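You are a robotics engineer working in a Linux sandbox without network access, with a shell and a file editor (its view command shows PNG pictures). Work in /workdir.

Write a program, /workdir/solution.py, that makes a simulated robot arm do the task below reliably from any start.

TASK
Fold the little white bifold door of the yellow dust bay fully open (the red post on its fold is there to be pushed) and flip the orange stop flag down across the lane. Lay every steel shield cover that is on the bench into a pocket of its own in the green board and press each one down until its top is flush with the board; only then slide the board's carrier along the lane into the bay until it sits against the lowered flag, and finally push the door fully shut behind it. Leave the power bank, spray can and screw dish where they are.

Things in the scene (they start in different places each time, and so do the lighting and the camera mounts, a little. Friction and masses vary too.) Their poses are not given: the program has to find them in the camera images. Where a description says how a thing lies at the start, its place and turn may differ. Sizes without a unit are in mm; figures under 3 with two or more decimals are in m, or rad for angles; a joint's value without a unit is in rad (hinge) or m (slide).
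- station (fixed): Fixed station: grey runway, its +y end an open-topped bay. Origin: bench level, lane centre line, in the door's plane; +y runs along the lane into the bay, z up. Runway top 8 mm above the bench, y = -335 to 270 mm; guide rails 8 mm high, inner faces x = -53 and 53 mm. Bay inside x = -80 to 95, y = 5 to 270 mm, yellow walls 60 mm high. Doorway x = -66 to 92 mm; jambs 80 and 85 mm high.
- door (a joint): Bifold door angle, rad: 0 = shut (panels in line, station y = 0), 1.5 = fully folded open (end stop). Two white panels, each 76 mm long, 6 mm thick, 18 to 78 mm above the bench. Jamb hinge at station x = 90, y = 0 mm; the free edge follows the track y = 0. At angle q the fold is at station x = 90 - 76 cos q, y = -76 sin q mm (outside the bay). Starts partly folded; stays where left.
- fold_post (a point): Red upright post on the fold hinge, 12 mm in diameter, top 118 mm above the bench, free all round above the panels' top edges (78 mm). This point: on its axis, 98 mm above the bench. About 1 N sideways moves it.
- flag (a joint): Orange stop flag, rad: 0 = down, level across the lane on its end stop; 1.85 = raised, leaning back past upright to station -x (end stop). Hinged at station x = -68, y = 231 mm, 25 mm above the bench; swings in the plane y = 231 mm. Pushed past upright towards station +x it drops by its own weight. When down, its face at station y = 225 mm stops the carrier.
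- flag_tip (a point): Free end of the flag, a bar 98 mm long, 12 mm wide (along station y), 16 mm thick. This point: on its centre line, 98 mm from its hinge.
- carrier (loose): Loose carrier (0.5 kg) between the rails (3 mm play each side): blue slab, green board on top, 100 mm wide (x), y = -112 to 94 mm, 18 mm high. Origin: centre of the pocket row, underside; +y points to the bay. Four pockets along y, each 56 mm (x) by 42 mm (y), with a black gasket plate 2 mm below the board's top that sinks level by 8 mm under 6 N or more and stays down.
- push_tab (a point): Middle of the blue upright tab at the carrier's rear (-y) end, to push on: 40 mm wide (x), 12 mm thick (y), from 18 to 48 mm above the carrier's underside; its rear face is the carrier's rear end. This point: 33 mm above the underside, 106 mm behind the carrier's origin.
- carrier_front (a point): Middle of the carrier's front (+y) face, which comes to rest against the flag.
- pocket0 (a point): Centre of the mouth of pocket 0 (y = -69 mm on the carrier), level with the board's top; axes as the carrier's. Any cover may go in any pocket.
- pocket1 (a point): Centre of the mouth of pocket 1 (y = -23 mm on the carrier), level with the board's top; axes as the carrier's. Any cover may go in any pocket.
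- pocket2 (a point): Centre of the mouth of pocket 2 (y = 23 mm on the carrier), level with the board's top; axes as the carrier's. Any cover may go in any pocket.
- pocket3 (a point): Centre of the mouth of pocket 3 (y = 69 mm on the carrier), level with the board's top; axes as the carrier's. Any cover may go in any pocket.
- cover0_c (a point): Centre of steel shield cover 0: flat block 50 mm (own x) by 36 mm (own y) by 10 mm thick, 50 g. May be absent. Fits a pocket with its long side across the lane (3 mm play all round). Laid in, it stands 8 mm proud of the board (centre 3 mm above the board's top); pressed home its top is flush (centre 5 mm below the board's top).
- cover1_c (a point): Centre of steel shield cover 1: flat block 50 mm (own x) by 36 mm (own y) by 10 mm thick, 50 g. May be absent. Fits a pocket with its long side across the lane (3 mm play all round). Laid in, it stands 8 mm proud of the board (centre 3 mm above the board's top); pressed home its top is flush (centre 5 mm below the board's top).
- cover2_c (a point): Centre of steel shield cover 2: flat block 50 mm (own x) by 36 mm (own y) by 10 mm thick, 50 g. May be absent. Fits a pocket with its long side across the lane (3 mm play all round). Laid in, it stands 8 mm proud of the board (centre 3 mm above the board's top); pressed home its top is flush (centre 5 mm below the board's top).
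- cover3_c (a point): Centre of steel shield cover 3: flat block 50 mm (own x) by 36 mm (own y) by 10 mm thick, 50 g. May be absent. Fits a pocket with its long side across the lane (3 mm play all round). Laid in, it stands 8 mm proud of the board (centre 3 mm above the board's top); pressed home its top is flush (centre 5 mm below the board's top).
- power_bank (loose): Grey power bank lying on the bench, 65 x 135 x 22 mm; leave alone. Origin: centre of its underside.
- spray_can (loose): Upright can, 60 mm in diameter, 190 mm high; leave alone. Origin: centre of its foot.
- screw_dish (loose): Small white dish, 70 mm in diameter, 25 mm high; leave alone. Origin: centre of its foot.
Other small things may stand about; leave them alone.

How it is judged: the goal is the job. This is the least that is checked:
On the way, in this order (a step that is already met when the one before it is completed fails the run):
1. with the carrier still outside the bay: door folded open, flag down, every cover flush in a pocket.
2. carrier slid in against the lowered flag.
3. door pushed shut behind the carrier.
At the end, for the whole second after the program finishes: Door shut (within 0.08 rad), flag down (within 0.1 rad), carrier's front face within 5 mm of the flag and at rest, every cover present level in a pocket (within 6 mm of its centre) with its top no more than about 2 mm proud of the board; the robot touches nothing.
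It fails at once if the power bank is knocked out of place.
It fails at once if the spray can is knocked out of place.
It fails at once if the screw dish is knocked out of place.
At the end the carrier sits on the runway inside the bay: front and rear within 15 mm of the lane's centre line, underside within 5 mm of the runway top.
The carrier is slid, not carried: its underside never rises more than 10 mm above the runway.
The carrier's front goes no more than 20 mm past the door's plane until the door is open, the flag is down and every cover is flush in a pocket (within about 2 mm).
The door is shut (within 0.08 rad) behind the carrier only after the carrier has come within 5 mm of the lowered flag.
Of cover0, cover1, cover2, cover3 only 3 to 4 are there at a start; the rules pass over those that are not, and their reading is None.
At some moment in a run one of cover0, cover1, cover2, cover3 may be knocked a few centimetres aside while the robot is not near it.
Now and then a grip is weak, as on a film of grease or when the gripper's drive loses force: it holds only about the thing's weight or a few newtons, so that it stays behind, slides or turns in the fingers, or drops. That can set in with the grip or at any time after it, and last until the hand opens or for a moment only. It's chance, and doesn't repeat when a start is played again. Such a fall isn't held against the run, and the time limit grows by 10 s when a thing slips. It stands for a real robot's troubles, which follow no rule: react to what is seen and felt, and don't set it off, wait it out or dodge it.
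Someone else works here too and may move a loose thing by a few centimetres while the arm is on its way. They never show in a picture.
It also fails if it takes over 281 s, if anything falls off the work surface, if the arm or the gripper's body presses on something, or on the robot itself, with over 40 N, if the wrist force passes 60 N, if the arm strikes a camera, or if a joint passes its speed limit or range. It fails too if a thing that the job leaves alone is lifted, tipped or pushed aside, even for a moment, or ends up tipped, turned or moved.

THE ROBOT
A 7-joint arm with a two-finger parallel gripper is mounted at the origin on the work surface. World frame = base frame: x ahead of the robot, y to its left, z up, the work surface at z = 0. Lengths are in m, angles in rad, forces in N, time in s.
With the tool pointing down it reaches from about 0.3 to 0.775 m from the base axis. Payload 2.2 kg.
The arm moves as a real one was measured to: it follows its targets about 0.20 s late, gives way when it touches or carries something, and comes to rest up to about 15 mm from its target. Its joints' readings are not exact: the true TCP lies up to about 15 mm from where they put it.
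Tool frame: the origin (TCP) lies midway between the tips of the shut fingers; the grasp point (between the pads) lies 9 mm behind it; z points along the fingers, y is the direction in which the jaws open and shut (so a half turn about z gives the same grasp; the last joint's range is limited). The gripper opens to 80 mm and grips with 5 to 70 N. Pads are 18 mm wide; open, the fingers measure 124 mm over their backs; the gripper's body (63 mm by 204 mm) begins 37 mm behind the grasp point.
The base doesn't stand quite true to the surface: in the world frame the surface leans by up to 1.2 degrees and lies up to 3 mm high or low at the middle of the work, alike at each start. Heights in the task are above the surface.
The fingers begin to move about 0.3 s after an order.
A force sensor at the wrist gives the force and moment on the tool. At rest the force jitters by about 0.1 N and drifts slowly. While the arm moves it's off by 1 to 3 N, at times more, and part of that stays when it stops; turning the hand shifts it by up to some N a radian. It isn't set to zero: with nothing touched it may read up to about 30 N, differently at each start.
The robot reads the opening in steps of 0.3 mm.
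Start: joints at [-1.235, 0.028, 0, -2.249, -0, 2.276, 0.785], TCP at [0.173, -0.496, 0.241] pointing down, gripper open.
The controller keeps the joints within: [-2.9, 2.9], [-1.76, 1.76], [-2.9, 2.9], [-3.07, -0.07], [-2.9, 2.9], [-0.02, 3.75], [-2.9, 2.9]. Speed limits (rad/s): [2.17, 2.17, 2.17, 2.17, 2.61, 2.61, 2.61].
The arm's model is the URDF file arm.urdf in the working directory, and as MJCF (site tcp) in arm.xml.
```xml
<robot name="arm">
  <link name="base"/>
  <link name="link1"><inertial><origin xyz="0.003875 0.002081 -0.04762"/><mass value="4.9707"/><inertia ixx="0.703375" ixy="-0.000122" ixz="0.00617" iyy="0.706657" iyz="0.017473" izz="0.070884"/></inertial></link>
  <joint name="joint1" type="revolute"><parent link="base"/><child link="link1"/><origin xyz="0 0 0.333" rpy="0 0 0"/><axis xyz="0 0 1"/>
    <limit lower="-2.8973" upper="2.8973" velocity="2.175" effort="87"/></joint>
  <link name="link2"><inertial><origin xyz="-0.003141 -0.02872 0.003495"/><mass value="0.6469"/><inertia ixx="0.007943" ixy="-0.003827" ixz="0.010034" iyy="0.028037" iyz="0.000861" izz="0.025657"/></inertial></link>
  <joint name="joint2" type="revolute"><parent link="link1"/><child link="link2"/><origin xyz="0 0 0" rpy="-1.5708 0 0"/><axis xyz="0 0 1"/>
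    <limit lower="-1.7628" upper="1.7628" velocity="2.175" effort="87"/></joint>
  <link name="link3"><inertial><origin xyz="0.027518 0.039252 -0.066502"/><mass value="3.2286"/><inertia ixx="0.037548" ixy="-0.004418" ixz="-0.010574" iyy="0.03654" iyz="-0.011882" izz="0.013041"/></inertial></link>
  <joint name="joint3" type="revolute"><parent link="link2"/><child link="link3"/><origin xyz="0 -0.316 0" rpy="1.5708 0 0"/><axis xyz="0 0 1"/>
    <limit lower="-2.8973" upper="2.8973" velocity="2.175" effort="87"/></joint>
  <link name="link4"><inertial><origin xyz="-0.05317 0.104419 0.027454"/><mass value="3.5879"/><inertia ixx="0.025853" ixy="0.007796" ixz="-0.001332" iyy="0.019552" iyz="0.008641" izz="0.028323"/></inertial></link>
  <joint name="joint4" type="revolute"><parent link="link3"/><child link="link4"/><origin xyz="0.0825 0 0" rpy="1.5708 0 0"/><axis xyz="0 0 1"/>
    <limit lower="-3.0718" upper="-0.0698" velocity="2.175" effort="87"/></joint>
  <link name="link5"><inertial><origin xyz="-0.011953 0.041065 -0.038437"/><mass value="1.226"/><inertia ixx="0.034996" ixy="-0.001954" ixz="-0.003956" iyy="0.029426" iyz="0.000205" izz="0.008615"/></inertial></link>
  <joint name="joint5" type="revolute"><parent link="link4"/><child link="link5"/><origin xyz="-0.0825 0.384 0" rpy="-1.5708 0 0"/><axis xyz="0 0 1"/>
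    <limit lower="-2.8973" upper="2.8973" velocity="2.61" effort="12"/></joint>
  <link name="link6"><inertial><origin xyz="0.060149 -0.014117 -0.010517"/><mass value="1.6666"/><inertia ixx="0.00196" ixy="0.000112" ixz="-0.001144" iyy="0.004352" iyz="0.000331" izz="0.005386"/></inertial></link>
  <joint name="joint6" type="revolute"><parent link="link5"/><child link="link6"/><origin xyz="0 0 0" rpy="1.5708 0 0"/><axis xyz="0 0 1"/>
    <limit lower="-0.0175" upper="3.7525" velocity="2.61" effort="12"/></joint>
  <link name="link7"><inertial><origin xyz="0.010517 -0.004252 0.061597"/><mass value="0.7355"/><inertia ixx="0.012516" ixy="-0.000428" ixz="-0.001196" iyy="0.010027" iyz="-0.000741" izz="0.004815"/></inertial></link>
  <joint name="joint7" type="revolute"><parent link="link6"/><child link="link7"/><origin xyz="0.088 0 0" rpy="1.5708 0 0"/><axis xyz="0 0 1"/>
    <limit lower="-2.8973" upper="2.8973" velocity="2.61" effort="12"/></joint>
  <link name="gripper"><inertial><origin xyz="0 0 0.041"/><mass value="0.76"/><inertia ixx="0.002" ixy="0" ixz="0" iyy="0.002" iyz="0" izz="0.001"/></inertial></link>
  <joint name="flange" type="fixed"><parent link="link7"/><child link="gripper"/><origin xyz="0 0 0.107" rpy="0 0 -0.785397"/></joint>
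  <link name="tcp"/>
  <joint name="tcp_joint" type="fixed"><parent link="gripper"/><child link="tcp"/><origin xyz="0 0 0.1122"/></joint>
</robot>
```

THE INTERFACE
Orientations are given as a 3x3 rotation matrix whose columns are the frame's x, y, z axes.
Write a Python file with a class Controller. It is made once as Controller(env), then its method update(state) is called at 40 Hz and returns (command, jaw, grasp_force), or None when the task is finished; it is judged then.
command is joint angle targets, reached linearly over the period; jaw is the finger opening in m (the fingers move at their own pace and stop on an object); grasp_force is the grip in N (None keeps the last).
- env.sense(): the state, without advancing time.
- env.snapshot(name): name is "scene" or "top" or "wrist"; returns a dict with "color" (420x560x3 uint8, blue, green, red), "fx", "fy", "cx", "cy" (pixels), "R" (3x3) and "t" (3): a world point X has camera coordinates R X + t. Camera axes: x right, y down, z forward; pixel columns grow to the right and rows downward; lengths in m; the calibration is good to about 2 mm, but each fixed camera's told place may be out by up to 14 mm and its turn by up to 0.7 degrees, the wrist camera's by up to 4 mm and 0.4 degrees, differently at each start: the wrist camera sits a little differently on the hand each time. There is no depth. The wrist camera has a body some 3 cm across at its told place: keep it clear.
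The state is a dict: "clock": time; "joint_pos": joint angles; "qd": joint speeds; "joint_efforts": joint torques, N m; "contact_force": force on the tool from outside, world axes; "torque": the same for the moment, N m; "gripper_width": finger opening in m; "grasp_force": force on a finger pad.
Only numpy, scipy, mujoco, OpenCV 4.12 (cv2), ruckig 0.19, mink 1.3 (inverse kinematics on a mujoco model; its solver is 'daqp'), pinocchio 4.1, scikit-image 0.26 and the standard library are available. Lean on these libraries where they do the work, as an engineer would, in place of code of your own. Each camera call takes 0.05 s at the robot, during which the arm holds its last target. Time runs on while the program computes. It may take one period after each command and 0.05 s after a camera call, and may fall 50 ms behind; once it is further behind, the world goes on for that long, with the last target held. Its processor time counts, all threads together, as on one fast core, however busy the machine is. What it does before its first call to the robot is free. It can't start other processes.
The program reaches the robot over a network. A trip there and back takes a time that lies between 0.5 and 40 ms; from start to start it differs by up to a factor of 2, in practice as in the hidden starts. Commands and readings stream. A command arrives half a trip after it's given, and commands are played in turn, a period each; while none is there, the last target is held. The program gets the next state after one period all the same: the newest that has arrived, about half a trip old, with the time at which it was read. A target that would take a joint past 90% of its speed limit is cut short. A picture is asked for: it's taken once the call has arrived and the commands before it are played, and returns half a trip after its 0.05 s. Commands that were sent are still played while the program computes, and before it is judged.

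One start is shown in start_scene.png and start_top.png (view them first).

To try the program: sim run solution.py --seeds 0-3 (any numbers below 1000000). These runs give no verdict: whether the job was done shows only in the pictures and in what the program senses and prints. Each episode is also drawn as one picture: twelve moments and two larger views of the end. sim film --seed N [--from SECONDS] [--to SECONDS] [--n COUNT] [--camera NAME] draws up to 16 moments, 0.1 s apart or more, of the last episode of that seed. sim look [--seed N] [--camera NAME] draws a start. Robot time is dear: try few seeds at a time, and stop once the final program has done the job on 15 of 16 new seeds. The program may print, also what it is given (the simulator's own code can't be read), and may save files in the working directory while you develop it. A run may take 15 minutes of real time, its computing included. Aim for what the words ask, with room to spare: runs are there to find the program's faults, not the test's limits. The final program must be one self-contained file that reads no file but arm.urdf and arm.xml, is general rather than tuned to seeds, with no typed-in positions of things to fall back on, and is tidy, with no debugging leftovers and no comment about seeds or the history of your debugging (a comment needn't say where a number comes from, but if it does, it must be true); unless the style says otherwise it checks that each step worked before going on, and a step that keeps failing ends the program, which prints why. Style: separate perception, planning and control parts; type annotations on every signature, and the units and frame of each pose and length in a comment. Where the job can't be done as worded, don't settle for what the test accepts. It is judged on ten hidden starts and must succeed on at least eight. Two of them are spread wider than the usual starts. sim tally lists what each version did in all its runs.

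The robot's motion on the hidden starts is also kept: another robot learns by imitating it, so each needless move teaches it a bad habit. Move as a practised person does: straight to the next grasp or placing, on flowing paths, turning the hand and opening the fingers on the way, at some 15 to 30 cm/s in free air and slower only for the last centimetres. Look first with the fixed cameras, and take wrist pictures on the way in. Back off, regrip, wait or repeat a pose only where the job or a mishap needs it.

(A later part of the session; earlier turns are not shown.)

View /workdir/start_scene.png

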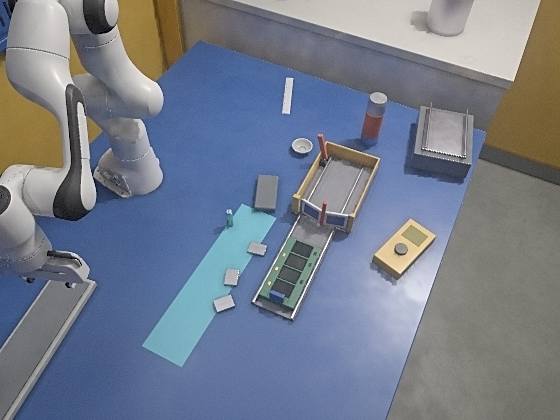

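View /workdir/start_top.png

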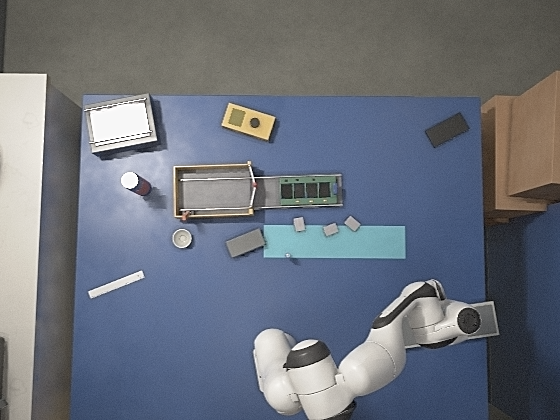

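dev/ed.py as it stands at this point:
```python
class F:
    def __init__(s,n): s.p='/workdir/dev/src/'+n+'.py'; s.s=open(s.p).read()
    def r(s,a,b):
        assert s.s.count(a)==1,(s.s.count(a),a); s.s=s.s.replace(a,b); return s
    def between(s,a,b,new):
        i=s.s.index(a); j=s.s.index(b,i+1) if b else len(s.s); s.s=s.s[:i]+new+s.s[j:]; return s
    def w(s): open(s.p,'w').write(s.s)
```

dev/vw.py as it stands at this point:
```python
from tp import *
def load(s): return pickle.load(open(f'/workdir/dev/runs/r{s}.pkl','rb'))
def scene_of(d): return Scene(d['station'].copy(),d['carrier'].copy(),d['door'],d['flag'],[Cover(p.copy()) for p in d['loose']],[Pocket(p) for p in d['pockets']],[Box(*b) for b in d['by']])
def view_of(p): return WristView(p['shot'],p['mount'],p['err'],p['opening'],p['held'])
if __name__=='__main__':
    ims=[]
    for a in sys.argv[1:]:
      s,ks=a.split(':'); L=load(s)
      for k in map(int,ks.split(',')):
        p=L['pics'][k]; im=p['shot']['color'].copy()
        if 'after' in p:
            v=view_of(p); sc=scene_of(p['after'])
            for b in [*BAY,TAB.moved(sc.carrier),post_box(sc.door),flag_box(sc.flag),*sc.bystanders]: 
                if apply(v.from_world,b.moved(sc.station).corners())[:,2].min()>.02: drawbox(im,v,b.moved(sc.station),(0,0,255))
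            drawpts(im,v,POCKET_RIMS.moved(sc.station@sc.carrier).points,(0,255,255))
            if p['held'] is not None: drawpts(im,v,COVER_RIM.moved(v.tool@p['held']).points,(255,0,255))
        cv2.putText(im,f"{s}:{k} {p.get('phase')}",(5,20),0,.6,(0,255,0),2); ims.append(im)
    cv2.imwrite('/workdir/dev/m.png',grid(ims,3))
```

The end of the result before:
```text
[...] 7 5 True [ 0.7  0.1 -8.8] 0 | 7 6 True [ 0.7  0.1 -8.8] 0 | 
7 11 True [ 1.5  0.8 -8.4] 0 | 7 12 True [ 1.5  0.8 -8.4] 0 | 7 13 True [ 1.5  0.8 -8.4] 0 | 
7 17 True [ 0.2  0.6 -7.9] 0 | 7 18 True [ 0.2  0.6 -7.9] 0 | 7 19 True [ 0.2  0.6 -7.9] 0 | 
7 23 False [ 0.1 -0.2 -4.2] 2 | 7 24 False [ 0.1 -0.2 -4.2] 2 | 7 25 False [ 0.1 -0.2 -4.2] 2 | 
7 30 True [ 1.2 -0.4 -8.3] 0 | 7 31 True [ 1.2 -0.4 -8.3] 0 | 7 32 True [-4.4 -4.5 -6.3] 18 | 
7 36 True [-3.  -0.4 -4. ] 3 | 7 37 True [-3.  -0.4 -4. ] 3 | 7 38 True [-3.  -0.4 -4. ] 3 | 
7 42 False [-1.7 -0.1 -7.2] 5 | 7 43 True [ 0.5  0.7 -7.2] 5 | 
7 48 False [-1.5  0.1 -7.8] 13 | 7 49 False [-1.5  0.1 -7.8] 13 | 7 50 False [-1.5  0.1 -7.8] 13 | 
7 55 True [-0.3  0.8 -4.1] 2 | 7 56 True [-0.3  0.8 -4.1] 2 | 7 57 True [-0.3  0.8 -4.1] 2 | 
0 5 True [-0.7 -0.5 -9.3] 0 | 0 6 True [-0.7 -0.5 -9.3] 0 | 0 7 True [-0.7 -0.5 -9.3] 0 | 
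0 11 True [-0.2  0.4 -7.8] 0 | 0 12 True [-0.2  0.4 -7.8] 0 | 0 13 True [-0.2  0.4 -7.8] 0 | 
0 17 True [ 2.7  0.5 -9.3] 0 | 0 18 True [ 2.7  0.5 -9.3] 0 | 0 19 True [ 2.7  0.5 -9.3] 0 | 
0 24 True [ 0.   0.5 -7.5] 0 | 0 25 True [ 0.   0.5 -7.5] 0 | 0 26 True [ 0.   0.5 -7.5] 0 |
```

```bash
cd /workdir && cat > dev/e13.py <<'E'
from ed import F
F('2_perc').r('''    for guess in guesses:
        pose, share = align_cover(view, scene.station @ guess, (0.005, 0.005, 0.003, 0.05, 0.05, 0.1), (6, 3, 2), hidden)
''','''    for guess in guesses:
        pose, share = align_cover(view, scene.station @ guess, (0.005, 0.005, 0.003, 0.05, 0.05, 0.1), (6, 3, 2),
                                  hiding(view, scene, guess))
''').r("def covers_from_near(view: View, scene: Scene, patches: Sequence[Patch], hidden: Array)",'''def hiding(view: View, scene: Scene, cover: Pose) -> Array:
    """The pixels in which the hand or a higher part of the station would hide a cover (station frame)."""
    parts = (TAB.moved(scene.carrier), BOARD.moved(scene.carrier), *RUNWAY[1:], *BAY)
    higher = [box.moved(scene.station) for box in parts if box.corners()[:, 2].max() > cover[2, 3] + 0.003]
    return view.blocked | view.mask(higher, 3)


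def covers_from_near(view: View, scene: Scene, patches: Sequence[Patch])''').r('''        hidden = view.blocked | view.mask([TAB.moved(scene.station @ scene.carrier)], 3)
        poses = covers_from_near(view, scene, patches, hidden)
''','''        poses = covers_from_near(view, scene, patches)
''').r("(10, 5, 2), hidden)","(10, 5, 2), hiding(view, scene, target.pose))"
).r('''        if tilt_of(pose) > 0.12 or pose[2, 3] > 0.018 or on_station(*pose[:2, 3], 0.01):
''','''        may_lean = tilt_of(pose) > 0.12 or on_station(*pose[:2, 3], 0.01)
        if pose[2, 3] > (0.014 if may_lean else 0.018):
''').r('''    hidden = view.blocked | view.mask([TAB.moved(scene.station @ scene.carrier)], 3)
    laid, sunk''','''    hidden = hiding(view, scene, scene.pocket(pocket))
    laid, sunk''').w()
F('3_plan').r('''def lay_in_coords''','''def squared_up(held: Pose) -> Pose:
    """A cover (tool frame) after the closing pads have centred it and turned its sides onto themselves."""
    side = held[:3, np.argmax(np.abs(held[1, :2]))]
    squared = rigid(held[:3, 3] * (1, 0, 1), np.cross(side, (0, np.sign(side[1]), 0)))
    squared[:3, :3] = squared[:3, :3] @ held[:3, :3]
    return squared


def lay_in_coords''').w()
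F('4_ctrl').r('''inverse(arm.tool) @ lying, None, grasp.width
        self.held[1, 3] = grasp.held[1, 3]
''','''squared_up(inverse(arm.tool) @ lying), None, grasp.width
''').w()
E
cat > dev/t19.py <<'E'
from vw import *
np.set_printoptions(precision=1)
for s in sys.argv[1].split(','):
  L=load(s)
  for k,p in enumerate(L['pics']):
    if p.get('phase') not in('approach','recover','drag_free'): continue
    e=Eyes.__new__(Eyes); e.scene=scene_of(p['after']); e.pictures=5; e.located_from=1
    t=time.process_time(); e.update_covers(view_of(p)); t=time.process_time()-t
    print(s,k,*['%s%.0f'%(c.pose[:3,3]*1000,tilt_of(c.pose)*57) for c in e.scene.loose if c.seen==5])
E
python dev/t19.py 1,7,2,58,50 > /tmp/a.txt; PYTHONPATH=dev python dev/e13.py; python dev/t19.py 1,7,2,58,50 > /tmp/b.txt; diff -y -W 200 --suppress-common-lines /tmp/a.txt /tmp/b.txt; wc -l /tmp/a.txt
```

```text
1 34 [ -87.2 -176.7   10.1]9 [  -2.9 -180.3   35.6]5						   |	1 34 [ -86.6 -177.6   11.9]0 [  -2.9 -180.3   35.6]5
1 37 [ -88.2 -177.3   11.4]9									   |	1 37 [ -86.  -177.    10.9]0
1 41 [ -91.  -182.9    9.3]8									   |	1 41 [ -90.7 -182.9    9.7]0
1 42 [ -91.1 -183.2    9.6]8									   |	1 42 [ -91.  -183.2    9.8]0
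1 43 [ -90.1 -182.9   10.8]8									   |	1 43 [ -90.4 -182.9   10.4]0
7 7 [ -84.9 -252.9    8.6]0									   |	7 7 [ -84.3 -252.9   11.1]0
7 8 [ -84.4 -252.1   10.7]0 [-136.5 -307.2    9.7]0						   |	7 8 [ -84.2 -252.1   10.6]0 [-136.5 -307.2    9.7]0
7 15 [ -84.3 -251.7    8.5]0									   |	7 15 [ -83.2 -251.9    9.9]0
7 16 [ -80.3 -250.7   10. ]0 [-137.1 -307.1    9.3]0						   |	7 16 [-137.1 -307.1    9.3]0
7 22 [ -85.  -252.4   10.3]7 [  -3.7 -259.7   34.9]2						   |	7 22 [ -75.5 -258.7   24.2]5 [  -3.7 -259.7   34.9]2
7 34 [ -84.8 -252.4   11.7]9 [  -1.5 -173.3   36. ]3						   |	7 34 [ -81.9 -252.3   13.3]0 [  -1.5 -173.3   36. ]3
7 35 [ -84.3 -252.3   13.1]9 [  -1.4 -173.1   35.7]3						   |	7 35 [ -83.7 -252.2   14.9]10 [  -1.4 -173.1   35.7]3
7 41 [ -79.1 -253.8   18.5]5									   |	7 41 [ -77.  -253.7   18.4]1
7 47 [ -89.  -251.8    9.4]13									   |	7 47 [ -75.9 -251.    22.3]2
2 11 [-111.1 -209.6    9.4]0 [ -87.4 -300.4    9.9]0						   |	2 11 [-111.1 -209.6    9.4]0 [ -87.4 -300.4   10. ]0
2 13 [ -89.3 -301.2    9.9]0 [-115.5 -207.4    9. ]0						   |	2 13 [ -89.2 -301.2    9.9]0 [-115.5 -207.4    9. ]0
2 15 [ -89.6 -301.1   10. ]0 [-115.7 -207.2    9.1]0						   |	2 15 [ -89.6 -301.1    9.9]0 [-115.7 -207.2    9.1]0
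2 17 [ -89.4 -301.2   10.1]0 [-117.1 -206.2    9.1]0						   |	2 17 [ -89.4 -301.2   10. ]0 [-117.1 -206.2    9.1]0
2 18 [ -89.5 -301.2   10.1]0 [-117.1 -206.2    9.1]0						   |	2 18 [ -89.4 -301.2   10. ]0 [-117.1 -206.2    9.1]0
2 19 [ -89.7 -301.    10.4]0 [-117.1 -206.     9.1]0						   |	2 19 [ -89.7 -301.    10.3]0 [-117.1 -206.     9.1]0
78 /tmp/a.txt
```

```bash
cd /workdir && cat > dev/e14.py <<'E'
from ed import F
F('2_perc').r('''            fits.append((share - 5 * abs(pose[2, 3] - guess[2, 3]), pose))
''','''            floating = pose[2, 3] > 0.015 and lies_on_bench(pose)
            fits.append((share - 5 * abs(pose[2, 3] - guess[2, 3]) - 0.3 * floating, pose))
''').r('''def covers_from_near(''','''def lies_on_bench(cover: Pose) -> bool:
    """Whether a cover (station frame) is low, or neither leans on the station nor rests on it."""
    return bool(cover[2, 3] < 0.014 or (tilt_of(cover) < 0.2 and not on_station(*cover[:2, 3], 0)))


def covers_from_near(''').r('''        may_lean = tilt_of(pose) > 0.12 or on_station(*pose[:2, 3], 0.01)
        if pose[2, 3] > (0.014 if may_lean else 0.018):
''','''        if not lies_on_bench(pose):
''').r("height = (COVER_THICKNESS + pose[2, 3]) / 2","height = (COVER_THICKNESS + min(pose[2, 3], 0.015)) / 2").w()
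E
PYTHONPATH=dev python dev/e14.py; python dev/t19.py 1,7,2,58,50 > /tmp/b.txt; diff -y -W 200 --suppress-common-lines /tmp/a.txt /tmp/b.txt; grep "^7" /tmp/b.txt; python dev/vw.py 7:16,22,41,47,40,46
```

View /workdir/dev/m.png

```text
1 34 [ -87.2 -176.7   10.1]9 [  -2.9 -180.3   35.6]5						   |	1 34 [ -86.6 -177.6   11.9]0 [  -2.9 -180.3   35.6]5
1 37 [ -88.2 -177.3   11.4]9									   |	1 37 [ -86.  -177.    10.9]0
1 41 [ -91.  -182.9    9.3]8									   |	1 41 [ -90.7 -182.9    9.7]0
1 42 [ -91.1 -183.2    9.6]8									   |	1 42 [ -91.  -183.2    9.8]0
1 43 [ -90.1 -182.9   10.8]8									   |	1 43 [ -90.4 -182.9   10.4]0
7 7 [ -84.9 -252.9    8.6]0									   |	7 7 [ -84.3 -252.9   11.1]0
7 8 [ -84.4 -252.1   10.7]0 [-136.5 -307.2    9.7]0						   |	7 8 [ -84.2 -252.1   10.6]0 [-136.5 -307.2    9.7]0
7 15 [ -84.3 -251.7    8.5]0									   |	7 15 [ -83.2 -251.9    9.9]0
7 16 [ -80.3 -250.7   10. ]0 [-137.1 -307.1    9.3]0						   |	7 16 [-137.1 -307.1    9.3]0
7 20 [ -83.1 -254.7   15. ]10 [  -3.7 -259.6   34.9]2						   |	7 20 [ -83.2 -252.2   10.6]0 [  -3.7 -259.6   34.9]2
7 21 [ -83.2 -254.7   15.1]10 [  -3.7 -259.7   35. ]2						   |	7 21 [ -83.6 -252.3   10.8]0 [  -3.7 -259.7   35. ]2
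7 22 [ -85.  -252.4   10.3]7 [  -3.7 -259.7   34.9]2						   |	7 22 [ -83.3 -252.2   11. ]0 [  -3.7 -259.7   34.9]2
7 33 [ -83.7 -252.3   14.7]10 [  -1.4 -173.    35.8]3						   |	7 33 [ -84.6 -252.4   12.4]0 [  -1.4 -173.    35.8]3
7 34 [ -84.8 -252.4   11.7]9 [  -1.5 -173.3   36. ]3						   |	7 34 [ -82.8 -252.5   11.3]0 [  -1.5 -173.3   36. ]3
7 35 [ -84.3 -252.3   13.1]9 [  -1.4 -173.1   35.7]3						   |	7 35 [ -84.7 -252.3   12.5]0 [  -1.4 -173.1   35.7]3
7 40 [ -79.1 -253.7   18.2]5									   |	7 40 [ -82.8 -252.5   12.5]0
7 41 [ -79.1 -253.8   18.5]5									   |	7 41 [ -81.6 -252.5   12.4]0
7 47 [ -89.  -251.8    9.4]13									   |	7 47 [ -83.9 -252.    10.2]0
2 11 [-111.1 -209.6    9.4]0 [ -87.4 -300.4    9.9]0						   |	2 11 [-111.1 -209.6    9.4]0 [ -87.4 -300.4   10. ]0
2 13 [ -89.3 -301.2    9.9]0 [-115.5 -207.4    9. ]0						   |	2 13 [ -89.2 -301.2    9.9]0 [-115.5 -207.4    9. ]0
2 15 [ -89.6 -301.1   10. ]0 [-115.7 -207.2    9.1]0						   |	2 15 [ -89.6 -301.1    9.9]0 [-115.7 -207.2    9.1]0
2 17 [ -89.4 -301.2   10.1]0 [-117.1 -206.2    9.1]0						   |	2 17 [ -89.4 -301.2   10. ]0 [-117.1 -206.2    9.1]0
2 18 [ -89.5 -301.2   10.1]0 [-117.1 -206.2    9.1]0						   |	2 18 [ -89.4 -301.2   10. ]0 [-117.1 -206.2    9.1]0
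2 19 [ -89.7 -301.    10.4]0 [-117.1 -206.     9.1]0						   |	2 19 [ -89.7 -301.    10.3]0 [-117.1 -206.     9.1]0
7 3 [-196.7 -598.6    9.2]0 [-143.6 -537.9    8.8]0
7 4 [-188.  -576.9    9.5]0 [-134.9 -516.     9.3]0
7 7 [ -84.3 -252.9   11.1]0
7 8 [ -84.2 -252.1   10.6]0 [-136.5 -307.2    9.7]0
7 9 [ -99.4 -429.3   10.1]0 [-141.2 -308.     8.6]0
7 10 [-100.8 -429.6    8.8]0 [-142.7 -309.7    9.4]0
7 15 [ -83.2 -251.9    9.9]0
7 16 [-137.1 -307.1    9.3]0
7 20 [ -83.2 -252.2   10.6]0 [  -3.7 -259.6   34.9]2
7 21 [ -83.6 -252.3   10.8]0 [  -3.7 -259.7   35. ]2
7 22 [ -83.3 -252.2   11. ]0 [  -3.7 -259.7   34.9]2
7 27
7 28 [-144.3 -519.6    9.8]0
7 29 [-144.8 -519.5    9.7]0
7 33 [ -84.6 -252.4   12.4]0 [  -1.4 -173.    35.8]3
7 34 [ -82.8 -252.5   11.3]0 [  -1.5 -173.3   36. ]3
7 35 [ -84.7 -252.3   12.5]0 [  -1.4 -173.1   35.7]3
7 40 [ -82.8 -252.5   12.5]0
7 41 [ -81.6 -252.5   12.4]0
7 44
7 45 [ -84.3 -252.4   17.9]14
7 46 [ -84.  -252.3   18. ]14
7 47 [ -83.9 -252.    10.2]0
7 52 [   6.9 -211.7   36. ]2
7 53 [   7.2 -211.3   37.5]5
7 54 [   6.2 -211.3   35.4]2
```

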